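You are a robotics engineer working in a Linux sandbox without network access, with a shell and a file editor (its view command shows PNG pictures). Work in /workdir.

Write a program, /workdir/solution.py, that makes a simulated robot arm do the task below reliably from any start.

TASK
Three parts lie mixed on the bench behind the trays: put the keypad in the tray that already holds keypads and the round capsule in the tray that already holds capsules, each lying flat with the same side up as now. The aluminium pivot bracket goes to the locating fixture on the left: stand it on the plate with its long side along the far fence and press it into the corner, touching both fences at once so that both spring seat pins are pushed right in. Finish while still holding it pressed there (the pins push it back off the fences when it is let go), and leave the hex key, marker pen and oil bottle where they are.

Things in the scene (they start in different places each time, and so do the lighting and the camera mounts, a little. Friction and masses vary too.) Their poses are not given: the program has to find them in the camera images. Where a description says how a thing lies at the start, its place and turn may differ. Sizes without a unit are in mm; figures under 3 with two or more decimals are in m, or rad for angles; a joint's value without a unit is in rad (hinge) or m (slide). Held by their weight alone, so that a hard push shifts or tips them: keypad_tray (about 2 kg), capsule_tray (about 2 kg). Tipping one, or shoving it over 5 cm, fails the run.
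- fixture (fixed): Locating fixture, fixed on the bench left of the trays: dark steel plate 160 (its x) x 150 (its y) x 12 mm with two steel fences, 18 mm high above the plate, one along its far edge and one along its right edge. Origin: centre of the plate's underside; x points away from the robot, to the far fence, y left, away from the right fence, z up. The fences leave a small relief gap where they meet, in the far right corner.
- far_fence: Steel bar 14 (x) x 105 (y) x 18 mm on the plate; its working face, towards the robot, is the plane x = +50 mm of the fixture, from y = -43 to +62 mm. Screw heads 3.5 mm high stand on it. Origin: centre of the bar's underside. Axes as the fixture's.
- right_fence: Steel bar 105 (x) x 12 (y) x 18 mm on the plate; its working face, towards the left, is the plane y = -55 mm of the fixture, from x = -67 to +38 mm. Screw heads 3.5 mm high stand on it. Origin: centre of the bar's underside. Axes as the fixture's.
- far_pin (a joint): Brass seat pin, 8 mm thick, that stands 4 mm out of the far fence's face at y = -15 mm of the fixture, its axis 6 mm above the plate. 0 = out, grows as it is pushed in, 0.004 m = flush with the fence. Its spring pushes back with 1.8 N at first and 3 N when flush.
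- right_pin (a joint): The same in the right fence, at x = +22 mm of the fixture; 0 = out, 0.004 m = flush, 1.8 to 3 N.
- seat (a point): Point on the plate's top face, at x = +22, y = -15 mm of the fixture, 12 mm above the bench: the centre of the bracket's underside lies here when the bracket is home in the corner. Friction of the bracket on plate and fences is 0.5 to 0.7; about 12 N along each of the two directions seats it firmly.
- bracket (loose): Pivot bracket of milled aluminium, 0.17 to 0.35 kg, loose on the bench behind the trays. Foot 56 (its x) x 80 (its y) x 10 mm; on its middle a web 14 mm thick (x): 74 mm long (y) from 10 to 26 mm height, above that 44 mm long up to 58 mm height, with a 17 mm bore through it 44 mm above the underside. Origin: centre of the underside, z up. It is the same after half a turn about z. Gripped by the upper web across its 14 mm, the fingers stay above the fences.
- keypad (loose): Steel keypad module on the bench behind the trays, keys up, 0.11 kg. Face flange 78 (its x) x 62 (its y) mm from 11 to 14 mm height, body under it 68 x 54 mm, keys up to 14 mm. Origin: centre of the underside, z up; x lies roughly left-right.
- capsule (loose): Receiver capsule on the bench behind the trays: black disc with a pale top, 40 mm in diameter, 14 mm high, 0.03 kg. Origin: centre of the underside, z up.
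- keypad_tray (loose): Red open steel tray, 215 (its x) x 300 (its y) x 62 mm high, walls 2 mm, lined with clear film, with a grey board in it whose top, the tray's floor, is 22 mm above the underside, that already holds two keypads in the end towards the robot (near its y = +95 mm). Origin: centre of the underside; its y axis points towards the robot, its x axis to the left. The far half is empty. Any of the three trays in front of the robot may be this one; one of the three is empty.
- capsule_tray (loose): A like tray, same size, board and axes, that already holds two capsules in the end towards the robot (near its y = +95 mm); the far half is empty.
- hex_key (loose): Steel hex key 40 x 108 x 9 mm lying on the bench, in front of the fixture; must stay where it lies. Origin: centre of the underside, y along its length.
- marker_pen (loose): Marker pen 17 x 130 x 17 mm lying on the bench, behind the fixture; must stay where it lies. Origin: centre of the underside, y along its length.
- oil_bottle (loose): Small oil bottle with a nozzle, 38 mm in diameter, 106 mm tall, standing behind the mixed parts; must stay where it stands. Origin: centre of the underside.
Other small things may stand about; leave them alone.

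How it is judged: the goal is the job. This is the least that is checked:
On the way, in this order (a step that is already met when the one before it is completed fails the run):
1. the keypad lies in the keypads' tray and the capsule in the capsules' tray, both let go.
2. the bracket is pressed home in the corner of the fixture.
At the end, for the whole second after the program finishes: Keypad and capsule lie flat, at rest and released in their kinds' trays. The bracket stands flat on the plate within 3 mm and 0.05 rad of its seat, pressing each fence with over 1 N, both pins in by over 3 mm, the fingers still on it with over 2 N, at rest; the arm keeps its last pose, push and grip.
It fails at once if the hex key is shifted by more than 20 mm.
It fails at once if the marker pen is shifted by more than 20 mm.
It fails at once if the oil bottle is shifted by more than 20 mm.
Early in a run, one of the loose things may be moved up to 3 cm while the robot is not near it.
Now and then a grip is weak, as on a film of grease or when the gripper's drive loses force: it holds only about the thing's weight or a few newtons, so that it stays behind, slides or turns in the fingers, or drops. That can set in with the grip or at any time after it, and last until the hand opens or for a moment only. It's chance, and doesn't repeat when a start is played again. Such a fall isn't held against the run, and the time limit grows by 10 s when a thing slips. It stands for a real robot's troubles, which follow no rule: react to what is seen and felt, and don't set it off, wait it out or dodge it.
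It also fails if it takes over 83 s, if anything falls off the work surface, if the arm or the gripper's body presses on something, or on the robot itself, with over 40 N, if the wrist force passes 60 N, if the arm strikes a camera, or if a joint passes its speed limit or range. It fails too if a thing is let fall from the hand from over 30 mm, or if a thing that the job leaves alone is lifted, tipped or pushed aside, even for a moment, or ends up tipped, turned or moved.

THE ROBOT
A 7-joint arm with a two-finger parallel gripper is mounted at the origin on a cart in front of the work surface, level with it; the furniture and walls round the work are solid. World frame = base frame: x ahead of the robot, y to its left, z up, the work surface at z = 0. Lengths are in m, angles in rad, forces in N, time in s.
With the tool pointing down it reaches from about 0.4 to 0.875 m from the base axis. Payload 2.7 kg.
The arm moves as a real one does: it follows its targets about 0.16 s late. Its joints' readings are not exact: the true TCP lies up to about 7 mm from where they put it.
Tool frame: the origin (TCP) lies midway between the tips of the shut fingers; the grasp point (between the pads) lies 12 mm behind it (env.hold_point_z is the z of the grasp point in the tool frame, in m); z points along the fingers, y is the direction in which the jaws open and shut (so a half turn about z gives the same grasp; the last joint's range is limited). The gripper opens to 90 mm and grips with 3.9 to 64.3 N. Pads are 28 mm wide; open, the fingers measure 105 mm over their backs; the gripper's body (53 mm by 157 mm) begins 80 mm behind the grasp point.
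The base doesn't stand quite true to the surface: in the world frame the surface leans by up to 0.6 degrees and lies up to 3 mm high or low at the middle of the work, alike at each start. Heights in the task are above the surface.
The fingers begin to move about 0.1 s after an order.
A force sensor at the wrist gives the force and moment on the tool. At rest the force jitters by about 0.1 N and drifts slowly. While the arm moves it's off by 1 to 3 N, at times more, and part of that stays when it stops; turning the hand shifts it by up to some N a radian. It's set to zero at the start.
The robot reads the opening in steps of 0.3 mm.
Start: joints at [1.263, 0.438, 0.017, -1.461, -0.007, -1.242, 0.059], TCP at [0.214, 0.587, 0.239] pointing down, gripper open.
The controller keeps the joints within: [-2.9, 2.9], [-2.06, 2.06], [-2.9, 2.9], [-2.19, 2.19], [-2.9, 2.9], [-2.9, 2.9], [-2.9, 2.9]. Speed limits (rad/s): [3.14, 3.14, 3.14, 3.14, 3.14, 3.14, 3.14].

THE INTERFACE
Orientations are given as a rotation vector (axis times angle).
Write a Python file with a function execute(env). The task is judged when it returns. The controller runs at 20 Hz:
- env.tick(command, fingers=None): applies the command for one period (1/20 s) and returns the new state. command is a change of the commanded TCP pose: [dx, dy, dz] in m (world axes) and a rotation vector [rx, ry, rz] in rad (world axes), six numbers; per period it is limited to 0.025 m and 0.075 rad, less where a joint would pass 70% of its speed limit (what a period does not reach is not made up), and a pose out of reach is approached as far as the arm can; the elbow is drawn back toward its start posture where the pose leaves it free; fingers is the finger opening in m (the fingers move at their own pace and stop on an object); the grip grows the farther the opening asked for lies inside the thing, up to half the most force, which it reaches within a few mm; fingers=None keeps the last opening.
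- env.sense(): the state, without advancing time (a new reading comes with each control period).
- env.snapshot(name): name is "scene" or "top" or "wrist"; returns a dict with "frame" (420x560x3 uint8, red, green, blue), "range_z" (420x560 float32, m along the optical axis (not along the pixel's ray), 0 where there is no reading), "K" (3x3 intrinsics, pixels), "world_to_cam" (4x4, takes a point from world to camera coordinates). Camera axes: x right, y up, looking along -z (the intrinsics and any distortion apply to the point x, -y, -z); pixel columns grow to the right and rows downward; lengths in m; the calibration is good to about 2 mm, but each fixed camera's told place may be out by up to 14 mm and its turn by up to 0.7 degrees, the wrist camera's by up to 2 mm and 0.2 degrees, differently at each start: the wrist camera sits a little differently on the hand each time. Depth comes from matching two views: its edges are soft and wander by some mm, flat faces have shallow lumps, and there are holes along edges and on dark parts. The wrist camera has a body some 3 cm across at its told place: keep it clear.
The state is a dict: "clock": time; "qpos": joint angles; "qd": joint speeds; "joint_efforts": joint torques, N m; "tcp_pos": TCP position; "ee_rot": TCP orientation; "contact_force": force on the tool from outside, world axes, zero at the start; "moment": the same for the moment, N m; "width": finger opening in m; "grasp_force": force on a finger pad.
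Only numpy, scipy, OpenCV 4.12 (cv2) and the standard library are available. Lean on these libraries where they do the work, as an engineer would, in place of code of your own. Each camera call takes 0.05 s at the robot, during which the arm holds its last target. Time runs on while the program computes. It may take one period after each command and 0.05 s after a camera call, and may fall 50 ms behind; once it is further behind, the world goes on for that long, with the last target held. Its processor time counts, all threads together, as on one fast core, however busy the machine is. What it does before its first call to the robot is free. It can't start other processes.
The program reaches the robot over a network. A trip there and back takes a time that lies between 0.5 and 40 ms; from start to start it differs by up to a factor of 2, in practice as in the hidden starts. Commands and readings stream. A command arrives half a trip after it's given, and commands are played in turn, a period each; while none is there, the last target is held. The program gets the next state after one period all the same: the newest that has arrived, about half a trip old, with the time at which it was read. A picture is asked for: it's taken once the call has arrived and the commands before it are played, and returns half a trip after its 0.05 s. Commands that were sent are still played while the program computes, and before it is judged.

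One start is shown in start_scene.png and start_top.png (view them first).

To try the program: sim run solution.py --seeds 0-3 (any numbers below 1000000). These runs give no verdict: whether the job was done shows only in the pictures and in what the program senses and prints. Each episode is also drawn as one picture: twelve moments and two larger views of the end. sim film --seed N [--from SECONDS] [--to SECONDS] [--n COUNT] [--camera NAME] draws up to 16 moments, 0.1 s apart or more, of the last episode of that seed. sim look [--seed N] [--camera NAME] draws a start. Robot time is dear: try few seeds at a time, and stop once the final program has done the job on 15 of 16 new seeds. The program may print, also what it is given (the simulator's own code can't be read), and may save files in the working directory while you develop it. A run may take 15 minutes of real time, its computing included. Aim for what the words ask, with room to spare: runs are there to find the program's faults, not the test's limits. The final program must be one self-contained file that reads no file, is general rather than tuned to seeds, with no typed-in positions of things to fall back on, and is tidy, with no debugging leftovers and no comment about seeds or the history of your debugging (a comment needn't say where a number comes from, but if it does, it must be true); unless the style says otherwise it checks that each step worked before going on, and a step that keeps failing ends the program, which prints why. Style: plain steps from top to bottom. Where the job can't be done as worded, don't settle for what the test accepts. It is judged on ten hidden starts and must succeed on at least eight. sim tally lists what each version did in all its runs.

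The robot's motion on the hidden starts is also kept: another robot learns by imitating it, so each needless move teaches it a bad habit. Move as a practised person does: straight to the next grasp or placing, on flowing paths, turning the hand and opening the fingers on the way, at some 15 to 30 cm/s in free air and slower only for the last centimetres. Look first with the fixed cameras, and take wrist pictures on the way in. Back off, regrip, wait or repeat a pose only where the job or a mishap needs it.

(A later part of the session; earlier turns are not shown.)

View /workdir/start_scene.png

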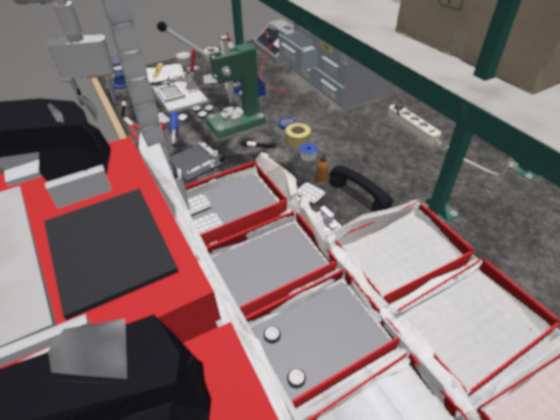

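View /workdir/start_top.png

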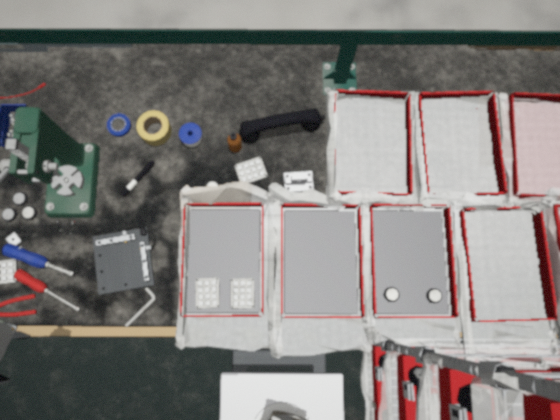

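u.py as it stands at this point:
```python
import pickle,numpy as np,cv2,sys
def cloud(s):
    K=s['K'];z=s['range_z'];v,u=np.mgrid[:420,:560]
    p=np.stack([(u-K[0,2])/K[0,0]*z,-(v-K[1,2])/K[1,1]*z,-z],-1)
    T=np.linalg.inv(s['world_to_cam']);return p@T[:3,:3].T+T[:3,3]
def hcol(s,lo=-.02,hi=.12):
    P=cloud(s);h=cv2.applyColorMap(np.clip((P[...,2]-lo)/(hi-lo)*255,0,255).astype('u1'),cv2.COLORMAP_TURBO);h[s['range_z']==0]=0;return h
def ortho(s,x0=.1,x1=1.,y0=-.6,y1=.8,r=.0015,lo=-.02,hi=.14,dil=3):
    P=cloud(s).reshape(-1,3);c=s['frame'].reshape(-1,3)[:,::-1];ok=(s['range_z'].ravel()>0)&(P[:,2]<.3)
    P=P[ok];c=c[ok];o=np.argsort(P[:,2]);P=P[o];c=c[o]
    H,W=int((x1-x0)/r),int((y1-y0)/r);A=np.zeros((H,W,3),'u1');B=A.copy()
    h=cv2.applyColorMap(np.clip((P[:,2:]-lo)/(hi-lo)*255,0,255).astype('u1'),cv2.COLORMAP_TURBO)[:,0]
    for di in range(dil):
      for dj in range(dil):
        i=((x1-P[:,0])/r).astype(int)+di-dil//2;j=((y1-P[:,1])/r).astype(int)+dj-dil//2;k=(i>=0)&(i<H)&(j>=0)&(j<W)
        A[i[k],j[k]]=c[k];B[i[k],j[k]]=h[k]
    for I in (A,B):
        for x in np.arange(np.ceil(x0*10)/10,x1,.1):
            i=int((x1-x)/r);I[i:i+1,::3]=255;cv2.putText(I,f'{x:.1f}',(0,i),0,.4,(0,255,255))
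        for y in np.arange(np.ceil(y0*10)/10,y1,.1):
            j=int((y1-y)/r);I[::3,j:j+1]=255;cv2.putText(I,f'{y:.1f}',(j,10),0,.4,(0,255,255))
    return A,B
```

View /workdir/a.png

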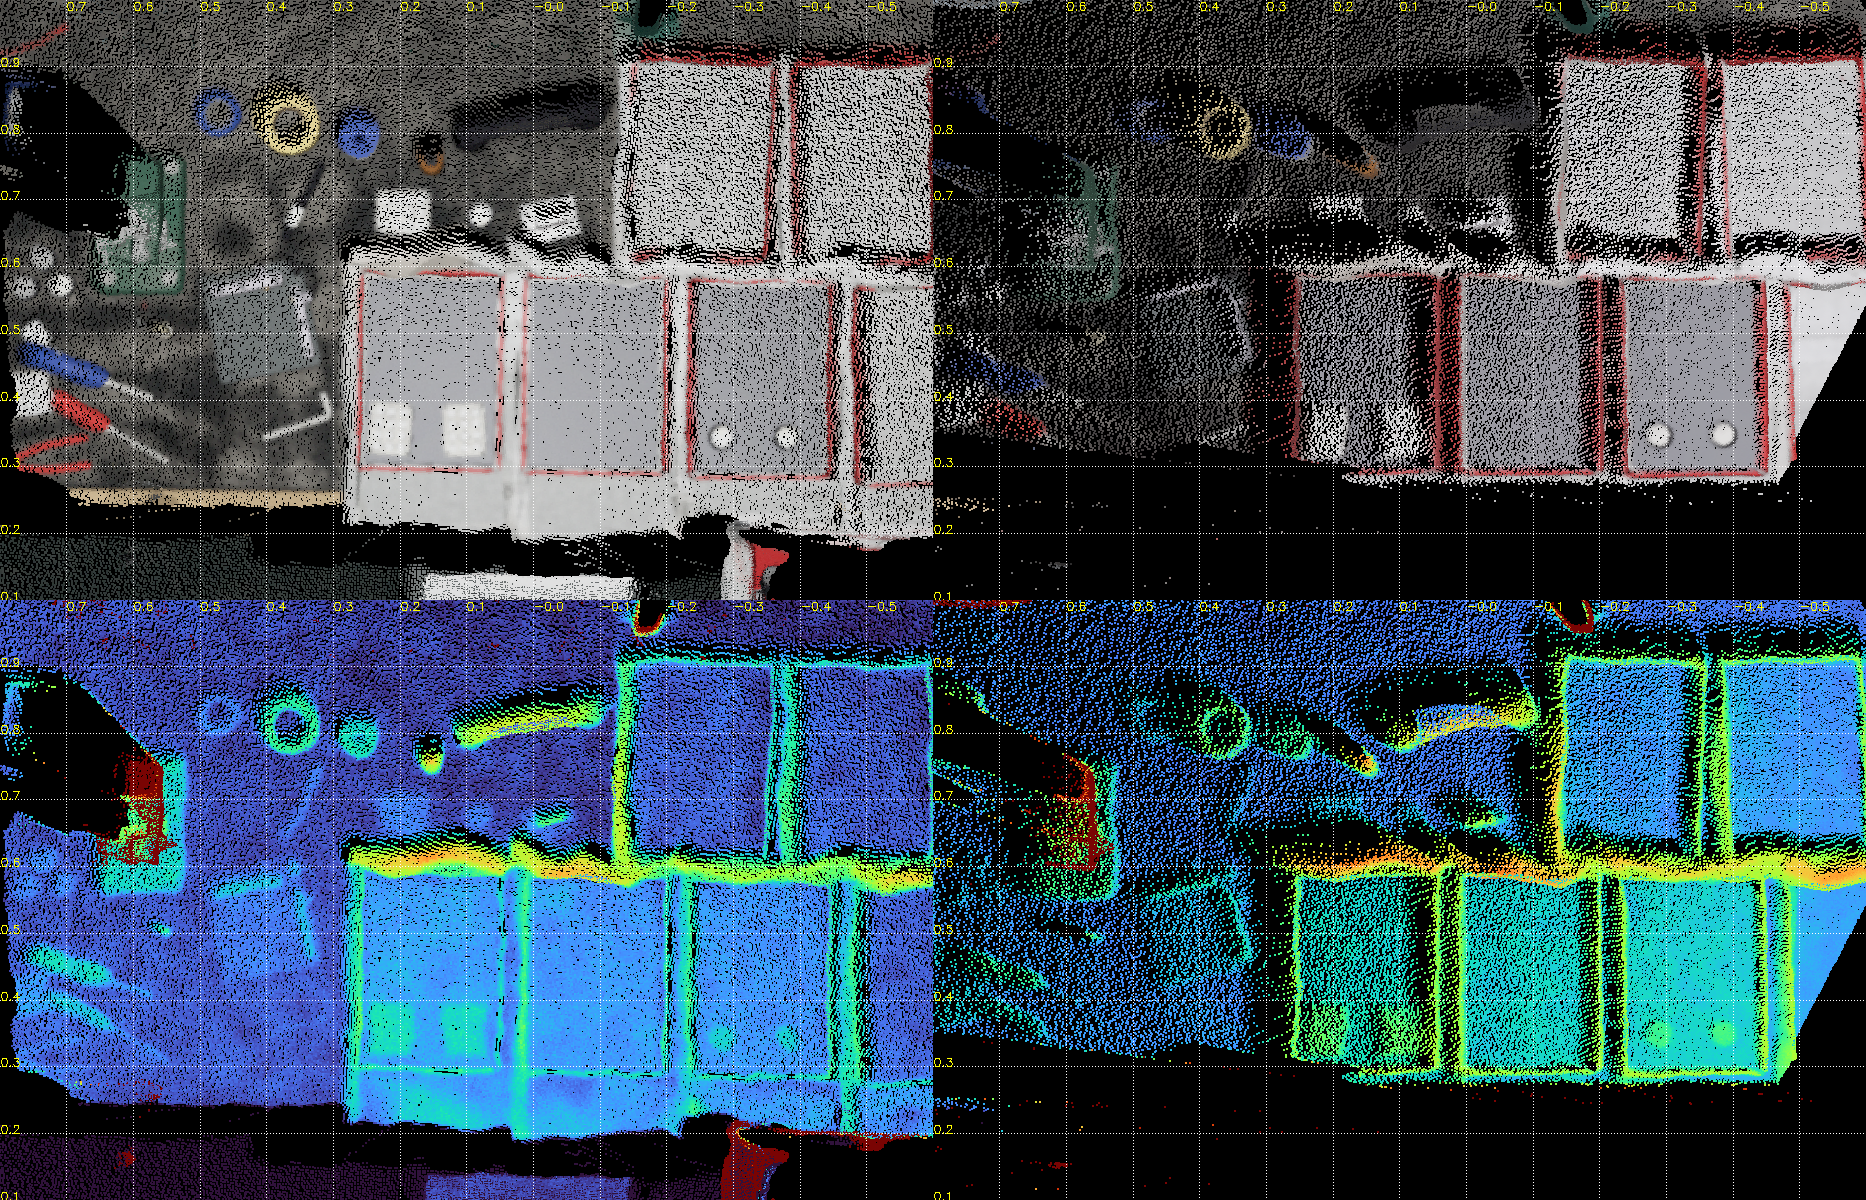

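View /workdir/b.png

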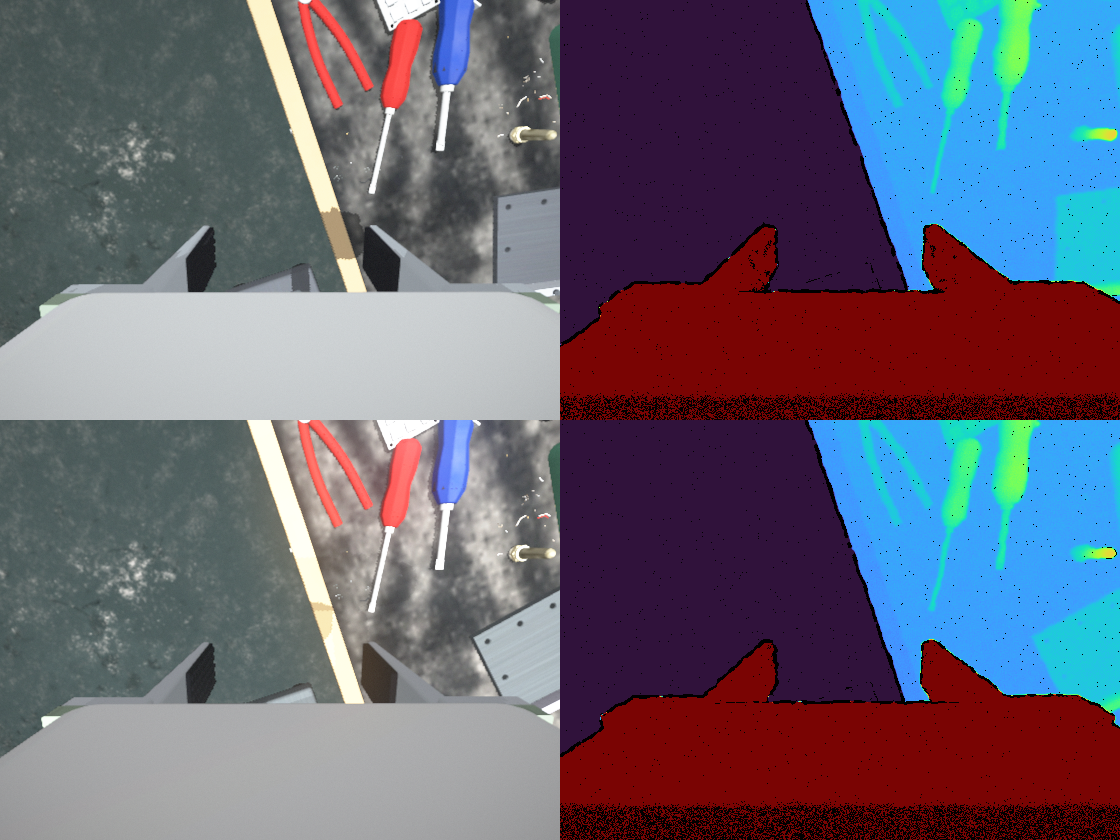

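```bash
cd /workdir; mkdir -p d2; cat > grab2.py <<'E'
import numpy as np, pickle, time, os
from scipy.spatial.transform import Rotation as R
def execute(env):
    D={'top':env.snapshot('top'),'scene':env.snapshot('scene'),'w':[],'log':[]}
    s=env.sense(); c=np.array(s['tcp_pos']); yaw=np.radians(70)
    def go(p,y,v=.22,snaps=()):
        nonlocal c,yaw,s
        p=np.array(p);n=int(np.linalg.norm(p-c)/v*20*1.3)+6;c0=c.copy();y0=yaw
        for i in range(1,n+1):
            t=i/n;t=t*t*(3-2*t);q=c0+(p-c0)*t;yy=y0+(y-y0)*t
            s=env.tick(np.r_[q-c,0,0,yy-yaw]);c=q;yaw=yy;D['log'].append((c.copy(),yaw,s))
            if i in [int(f*n) for f in snaps]: snap()
    def snap():
        w=env.snapshot('wrist');w['s']=env.sense();D['w'].append(w)
    def wait(n):
        nonlocal s
        for i in range(n): s=env.tick(np.zeros(6));D['log'].append((c.copy(),yaw,s))
    h=np.pi/2
    go([.68,.15,.24],h,snaps=(.45,.7,.85));wait(8);snap()
    go([.68,-.03,.17],h,snaps=(.5,));wait(8);snap()
    go([.68,.2,.17],h,snaps=(.5,));wait(8);snap()
    go([.5,.1,.17],h);wait(6);snap()
    go([.5,.38,.17],h,snaps=(.7,));wait(8);snap()
    go([.5,.38,.10],h);wait(8);snap()
    k=len(os.listdir('/workdir/d2'))
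    pickle.dump(D,open(f'/workdir/d2/g{k}.pkl','wb'))
E
sim run grab2.py --seeds 0-4; python3 -c "
from u import *
for k in (0,4):
  D=pickle.load(open(f'd2/g{k}.pkl','rb'));W=[w['frame'][:310,:,::-1] for w in D['w']];print(len(W))
  cv2.imwrite(f'w{k}.png',np.vstack([np.hstack(W[i:i+3]) for i in range(0,12,3)]))
W=[hcol(w)[:310] for w in D['w']]
cv2.imwrite(f'a.png',np.vstack([np.hstack(W[i:i+3]) for i in range(0,12,3)]))
for c,y,s in D['log'][::6]: print(s['clock'],c.round(3),((s['tcp_pos']-c)*1e3).round(1),s['contact_force'].round(1),s['qpos'].round(2))
"
```

View /workdir/w0.png

View /workdir/w4.png

View /workdir/a.png

```text
seed 0: ran (15.99 s)
  peaks (forces smoothed over 0.04 s; joint_speed as a share of its limit): {'wrist_N': 1.21, 'joint_speed': 0.17}
seed 1: ran (16.01 s)
  peaks (forces smoothed over 0.04 s; joint_speed as a share of its limit): {'wrist_N': 1.21, 'joint_speed': 0.17}
seed 2: ran (15.99 s)
  peaks (forces smoothed over 0.04 s; joint_speed as a share of its limit): {'wrist_N': 1.21, 'joint_speed': 0.17}
seed 3: ran (16.05 s)
  peaks (forces smoothed over 0.04 s; joint_speed as a share of its limit): {'wrist_N': 1.21, 'joint_speed': 0.17}
seed 4: ran (15.96 s)
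  peaks (forces smoothed over 0.04 s; joint_speed as a share of its limit): {'wrist_N': 1.21, 'joint_speed': 0.17}
seed 0 drawn, picture: /workdir/pics/film_13_0.png
seed 1 drawn, picture: /workdir/pics/film_13_1.png
seed 2 drawn, picture: /workdir/pics/film_13_2.png
seed 3 drawn, picture: /workdir/pics/film_13_3.png
seed 4 drawn, picture: /workdir/pics/film_13_4.png
5 run
12
12
0.2 [0.214 0.587 0.238] [-0.2  0.2  0. ] [ 0.1 -0.  -0.1] [ 1.26  0.44  0.02 -1.46 -0.01 -1.24  0.06]
0.5 [0.223 0.578 0.238] [-8.7  8.7  1.3] [0.  0.6 0.1] [ 1.26  0.44  0.02 -1.46 -0.01 -1.24  0.05]
0.8 [0.246 0.557 0.238] [-15.3  14.6   1.1] [1.  0.3 1. ] [ 1.23  0.42  0.01 -1.49 -0.01 -1.23  0.01]
1.1 [0.278 0.526 0.238] [-20.1  19.6   0.9] [0.7 0.6 1. ] [ 1.19  0.4  -0.   -1.52  0.   -1.22 -0.07]
1.4 [0.319 0.488 0.238] [-24.9  24.    1. ] [ 0.9 -0.2 -1.3] [ 1.12  0.38 -0.02 -1.55  0.01 -1.21 -0.18]
1.7 [0.366 0.444 0.238] [-28.3  27.2   1. ] [ 0.1 -0.2 -0.5] [ 1.03  0.36 -0.04 -1.58  0.01 -1.2  -0.32]
2.075 [0.417 0.397 0.239] [-18.5  17.5   1.2] [ 2.5 -0.6  1. ] [ 0.91  0.36 -0.06 -1.59  0.02 -1.2  -0.51]
2.375 [0.468 0.348 0.239] [-33.2  27.5   1.9] [ 1.5 -0.7 -0.8] [ 0.82  0.36 -0.07 -1.58  0.03 -1.2  -0.64]
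2.675 [0.519 0.301 0.239] [-31.8  27.6   3.2] [ 1.1 -0.2  1. ] [ 0.71  0.38 -0.08 -1.55  0.03 -1.21 -0.8 ]
2.975 [0.567 0.256 0.239] [-29.3  24.4   3.5] [ 0.9  1.8 -0.7] [ 0.59  0.41 -0.08 -1.5   0.03 -1.23 -0.95]
3.3583 [0.609 0.217 0.24 ] [-24.   19.5   3.1] [1.5 0.2 0.9] [ 0.48  0.46 -0.07 -1.43  0.03 -1.25 -1.08]
3.6583 [0.643 0.185 0.24 ] [-20.9  17.7   2.3] [ 0.5  0.2 -1.6] [ 0.4   0.5  -0.05 -1.36  0.03 -1.28 -1.18]
4.0333 [0.667 0.162 0.24 ] [-13.2  12.8   1. ] [ 0.9 -0.7 -1.4] [ 0.33  0.55 -0.03 -1.29  0.02 -1.31 -1.25]
4.3333 [0.679 0.151 0.24 ] [-5.7  5.9  0.8] [ 1.5 -0.6 -0.6] [ 0.28  0.57 -0.01 -1.25  0.01 -1.32 -1.29]
4.6333 [0.68 0.15 0.24] [-0.1  0.6  0.8] [ 1.3 -0.5  0. ] [ 0.27  0.58 -0.   -1.23  0.   -1.33 -1.31]
5.0167 [0.68  0.147 0.239] [0.6 3.3 1.6] [ 1.1 -0.4 -0.1] [ 0.26  0.58  0.01 -1.23 -0.   -1.33 -1.31]
5.3167 [0.68  0.114 0.226] [ 1.  24.   8.8] [ 1.4 -0.2  0.5] [ 0.24  0.58  0.01 -1.24 -0.   -1.32 -1.32]
5.6167 [0.68  0.06  0.205] [ 0.4 36.7 12.4] [1.6 0.4 0.2] [ 0.18  0.58  0.01 -1.29 -0.   -1.27 -1.39]
5.9917 [0.68  0.006 0.184] [ 0.8 32.3 15.5] [ 1.2 -0.9  0.1] [ 0.11  0.58 -0.01 -1.34  0.   -1.22 -1.47]
6.2917 [ 0.68  -0.027  0.171] [ 0.4 16.8 10.1] [ 0.2 -1.1  0.2] [ 0.04  0.59 -0.01 -1.37  0.01 -1.18 -1.54]
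6.5917 [ 0.68 -0.03  0.17] [-0.1 -0.6  1.4] [ 0.7 -0.6 -0. ] [ 0.01  0.6  -0.01 -1.37  0.01 -1.17 -1.57]
6.975 [ 0.68  -0.028  0.17 ] [-0.1 -2.3  0.5] [ 1.7 -1.2 -0. ] [ 0.01  0.6  -0.   -1.38  0.   -1.17 -1.57]
7.275 [0.68  0.004 0.17 ] [ -0.2 -25.8  -0.6] [ 1.3 -1.3  0.6] [ 0.01  0.6   0.   -1.38 -0.   -1.17 -1.55]
7.575 [0.68  0.059 0.17 ] [ -0.1 -34.6  -1.7] [ 0.7 -1.   0.9] [ 0.08  0.6   0.01 -1.38 -0.01 -1.17 -1.48]
7.95 [0.68  0.121 0.17 ] [ -0.4 -33.7   2. ] [ 0.6  0.4 -0.2] [ 0.16  0.6   0.03 -1.37 -0.02 -1.17 -1.38]
8.25 [0.68  0.173 0.17 ] [  0.4 -28.9   2. ] [ 1.6 -0.2  1.1] [ 0.23  0.61  0.04 -1.34 -0.03 -1.19 -1.3 ]
8.55 [0.68  0.199 0.17 ] [  0.2 -11.7   0.8] [ 0.2 -0.5 -0.6] [ 0.28  0.63  0.05 -1.31 -0.03 -1.2  -1.23]
8.85 [0.68 0.2  0.17] [ 0.2 -0.1  0.9] [ 0.9 -0.9 -0.1] [ 0.3   0.64  0.06 -1.29 -0.04 -1.21 -1.21]
9.2333 [0.675 0.197 0.17 ] [5.3 2.6 0.9] [ 1.1 -1.1  0.2] [ 0.3   0.64  0.06 -1.29 -0.04 -1.21 -1.21]
9.5333 [0.641 0.178 0.17 ] [22.7 16.4 -2.8] [ 1.4 -0.5  0.7] [ 0.3   0.61  0.06 -1.35 -0.04 -1.19 -1.22]
9.8333 [0.59 0.15 0.17] [32.  22.4 -1.3] [ 1.9 -0.9 -0.3] [ 0.3   0.53  0.03 -1.49 -0.02 -1.13 -1.24]
10.1333 [0.539 0.122 0.17 ] [30.8 21.2 -0.7] [ 1.1 -0.4  0.3] [ 0.3   0.43  0.01 -1.65 -0.   -1.07 -1.28]
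10.4333 [0.505 0.103 0.17 ] [18.7 13.9 -0.2] [0.4 0.  0. ] [ 0.3   0.35 -0.02 -1.78  0.01 -1.02 -1.31]
10.7333 [0.5  0.1  0.17] [1.6 2.  0.6] [ 0.6 -1.5 -0.5] [ 0.3   0.3  -0.04 -1.84  0.01 -1.   -1.32]
11.1083 [0.5   0.105 0.17 ] [ 0.3 -4.   0.7] [ 1.  -0.7 -0.1] [ 0.3   0.3  -0.05 -1.84  0.02 -1.   -1.32]
11.4083 [0.5   0.138 0.17 ] [ -1.9 -25.5   0.9] [ 0.7 -0.5 -1.1] [ 0.33  0.3  -0.05 -1.84  0.02 -1.   -1.29]
11.7083 [0.5   0.192 0.17 ] [  0.4 -34.    2.2] [ 1.5  0.3 -0.2] [ 0.39  0.32 -0.02 -1.81  0.01 -1.01 -1.21]
12.0083 [0.5   0.256 0.17 ] [  0.3 -38.6   2. ] [ 1.1 -2.2  1. ] [ 0.47  0.35  0.   -1.76  0.   -1.02 -1.1 ]
12.3083 [0.5   0.317 0.17 ] [  0.1 -35.6   2.1] [-0.3 -0.8 -0. ] [ 0.55  0.4   0.03 -1.69 -0.01 -1.05 -0.99]
12.6917 [0.5   0.362 0.17 ] [  0.4 -25.1   1.4] [ 1.9 -0.   0.1] [ 0.61  0.45  0.05 -1.62 -0.02 -1.08 -0.9 ]
12.9917 [0.5  0.38 0.17] [ 0.1 -7.   0.7] [ 1.7 -0.6  0. ] [ 0.65  0.48  0.06 -1.56 -0.03 -1.1  -0.85]
13.2917 [0.5  0.38 0.17] [-0.5  1.3  0.8] [ 1.3 -0.1  0.2] [ 0.66  0.49  0.06 -1.55 -0.03 -1.11 -0.84]
13.6667 [0.5   0.38  0.156] [-0.1  0.9 14.1] [0.8 0.1 0.7] [ 0.67  0.49  0.05 -1.55 -0.03 -1.11 -0.85]
13.9667 [0.5   0.38  0.114] [ 1.3  1.3 27.4] [ 0.5 -0.   0.6] [ 0.67  0.52  0.04 -1.57 -0.03 -1.05 -0.85]
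14.2667 [0.5  0.38 0.1 ] [-0.2  0.1  4.4] [ 1.1 -0.8 -0.8] [ 0.68  0.56  0.04 -1.61 -0.02 -0.98 -0.85]
14.5667 [0.5  0.38 0.1 ] [0.3 0.5 1.2] [ 1.1 -0.6  0.2] [ 0.68  0.57  0.03 -1.61 -0.02 -0.97 -0.85]
```

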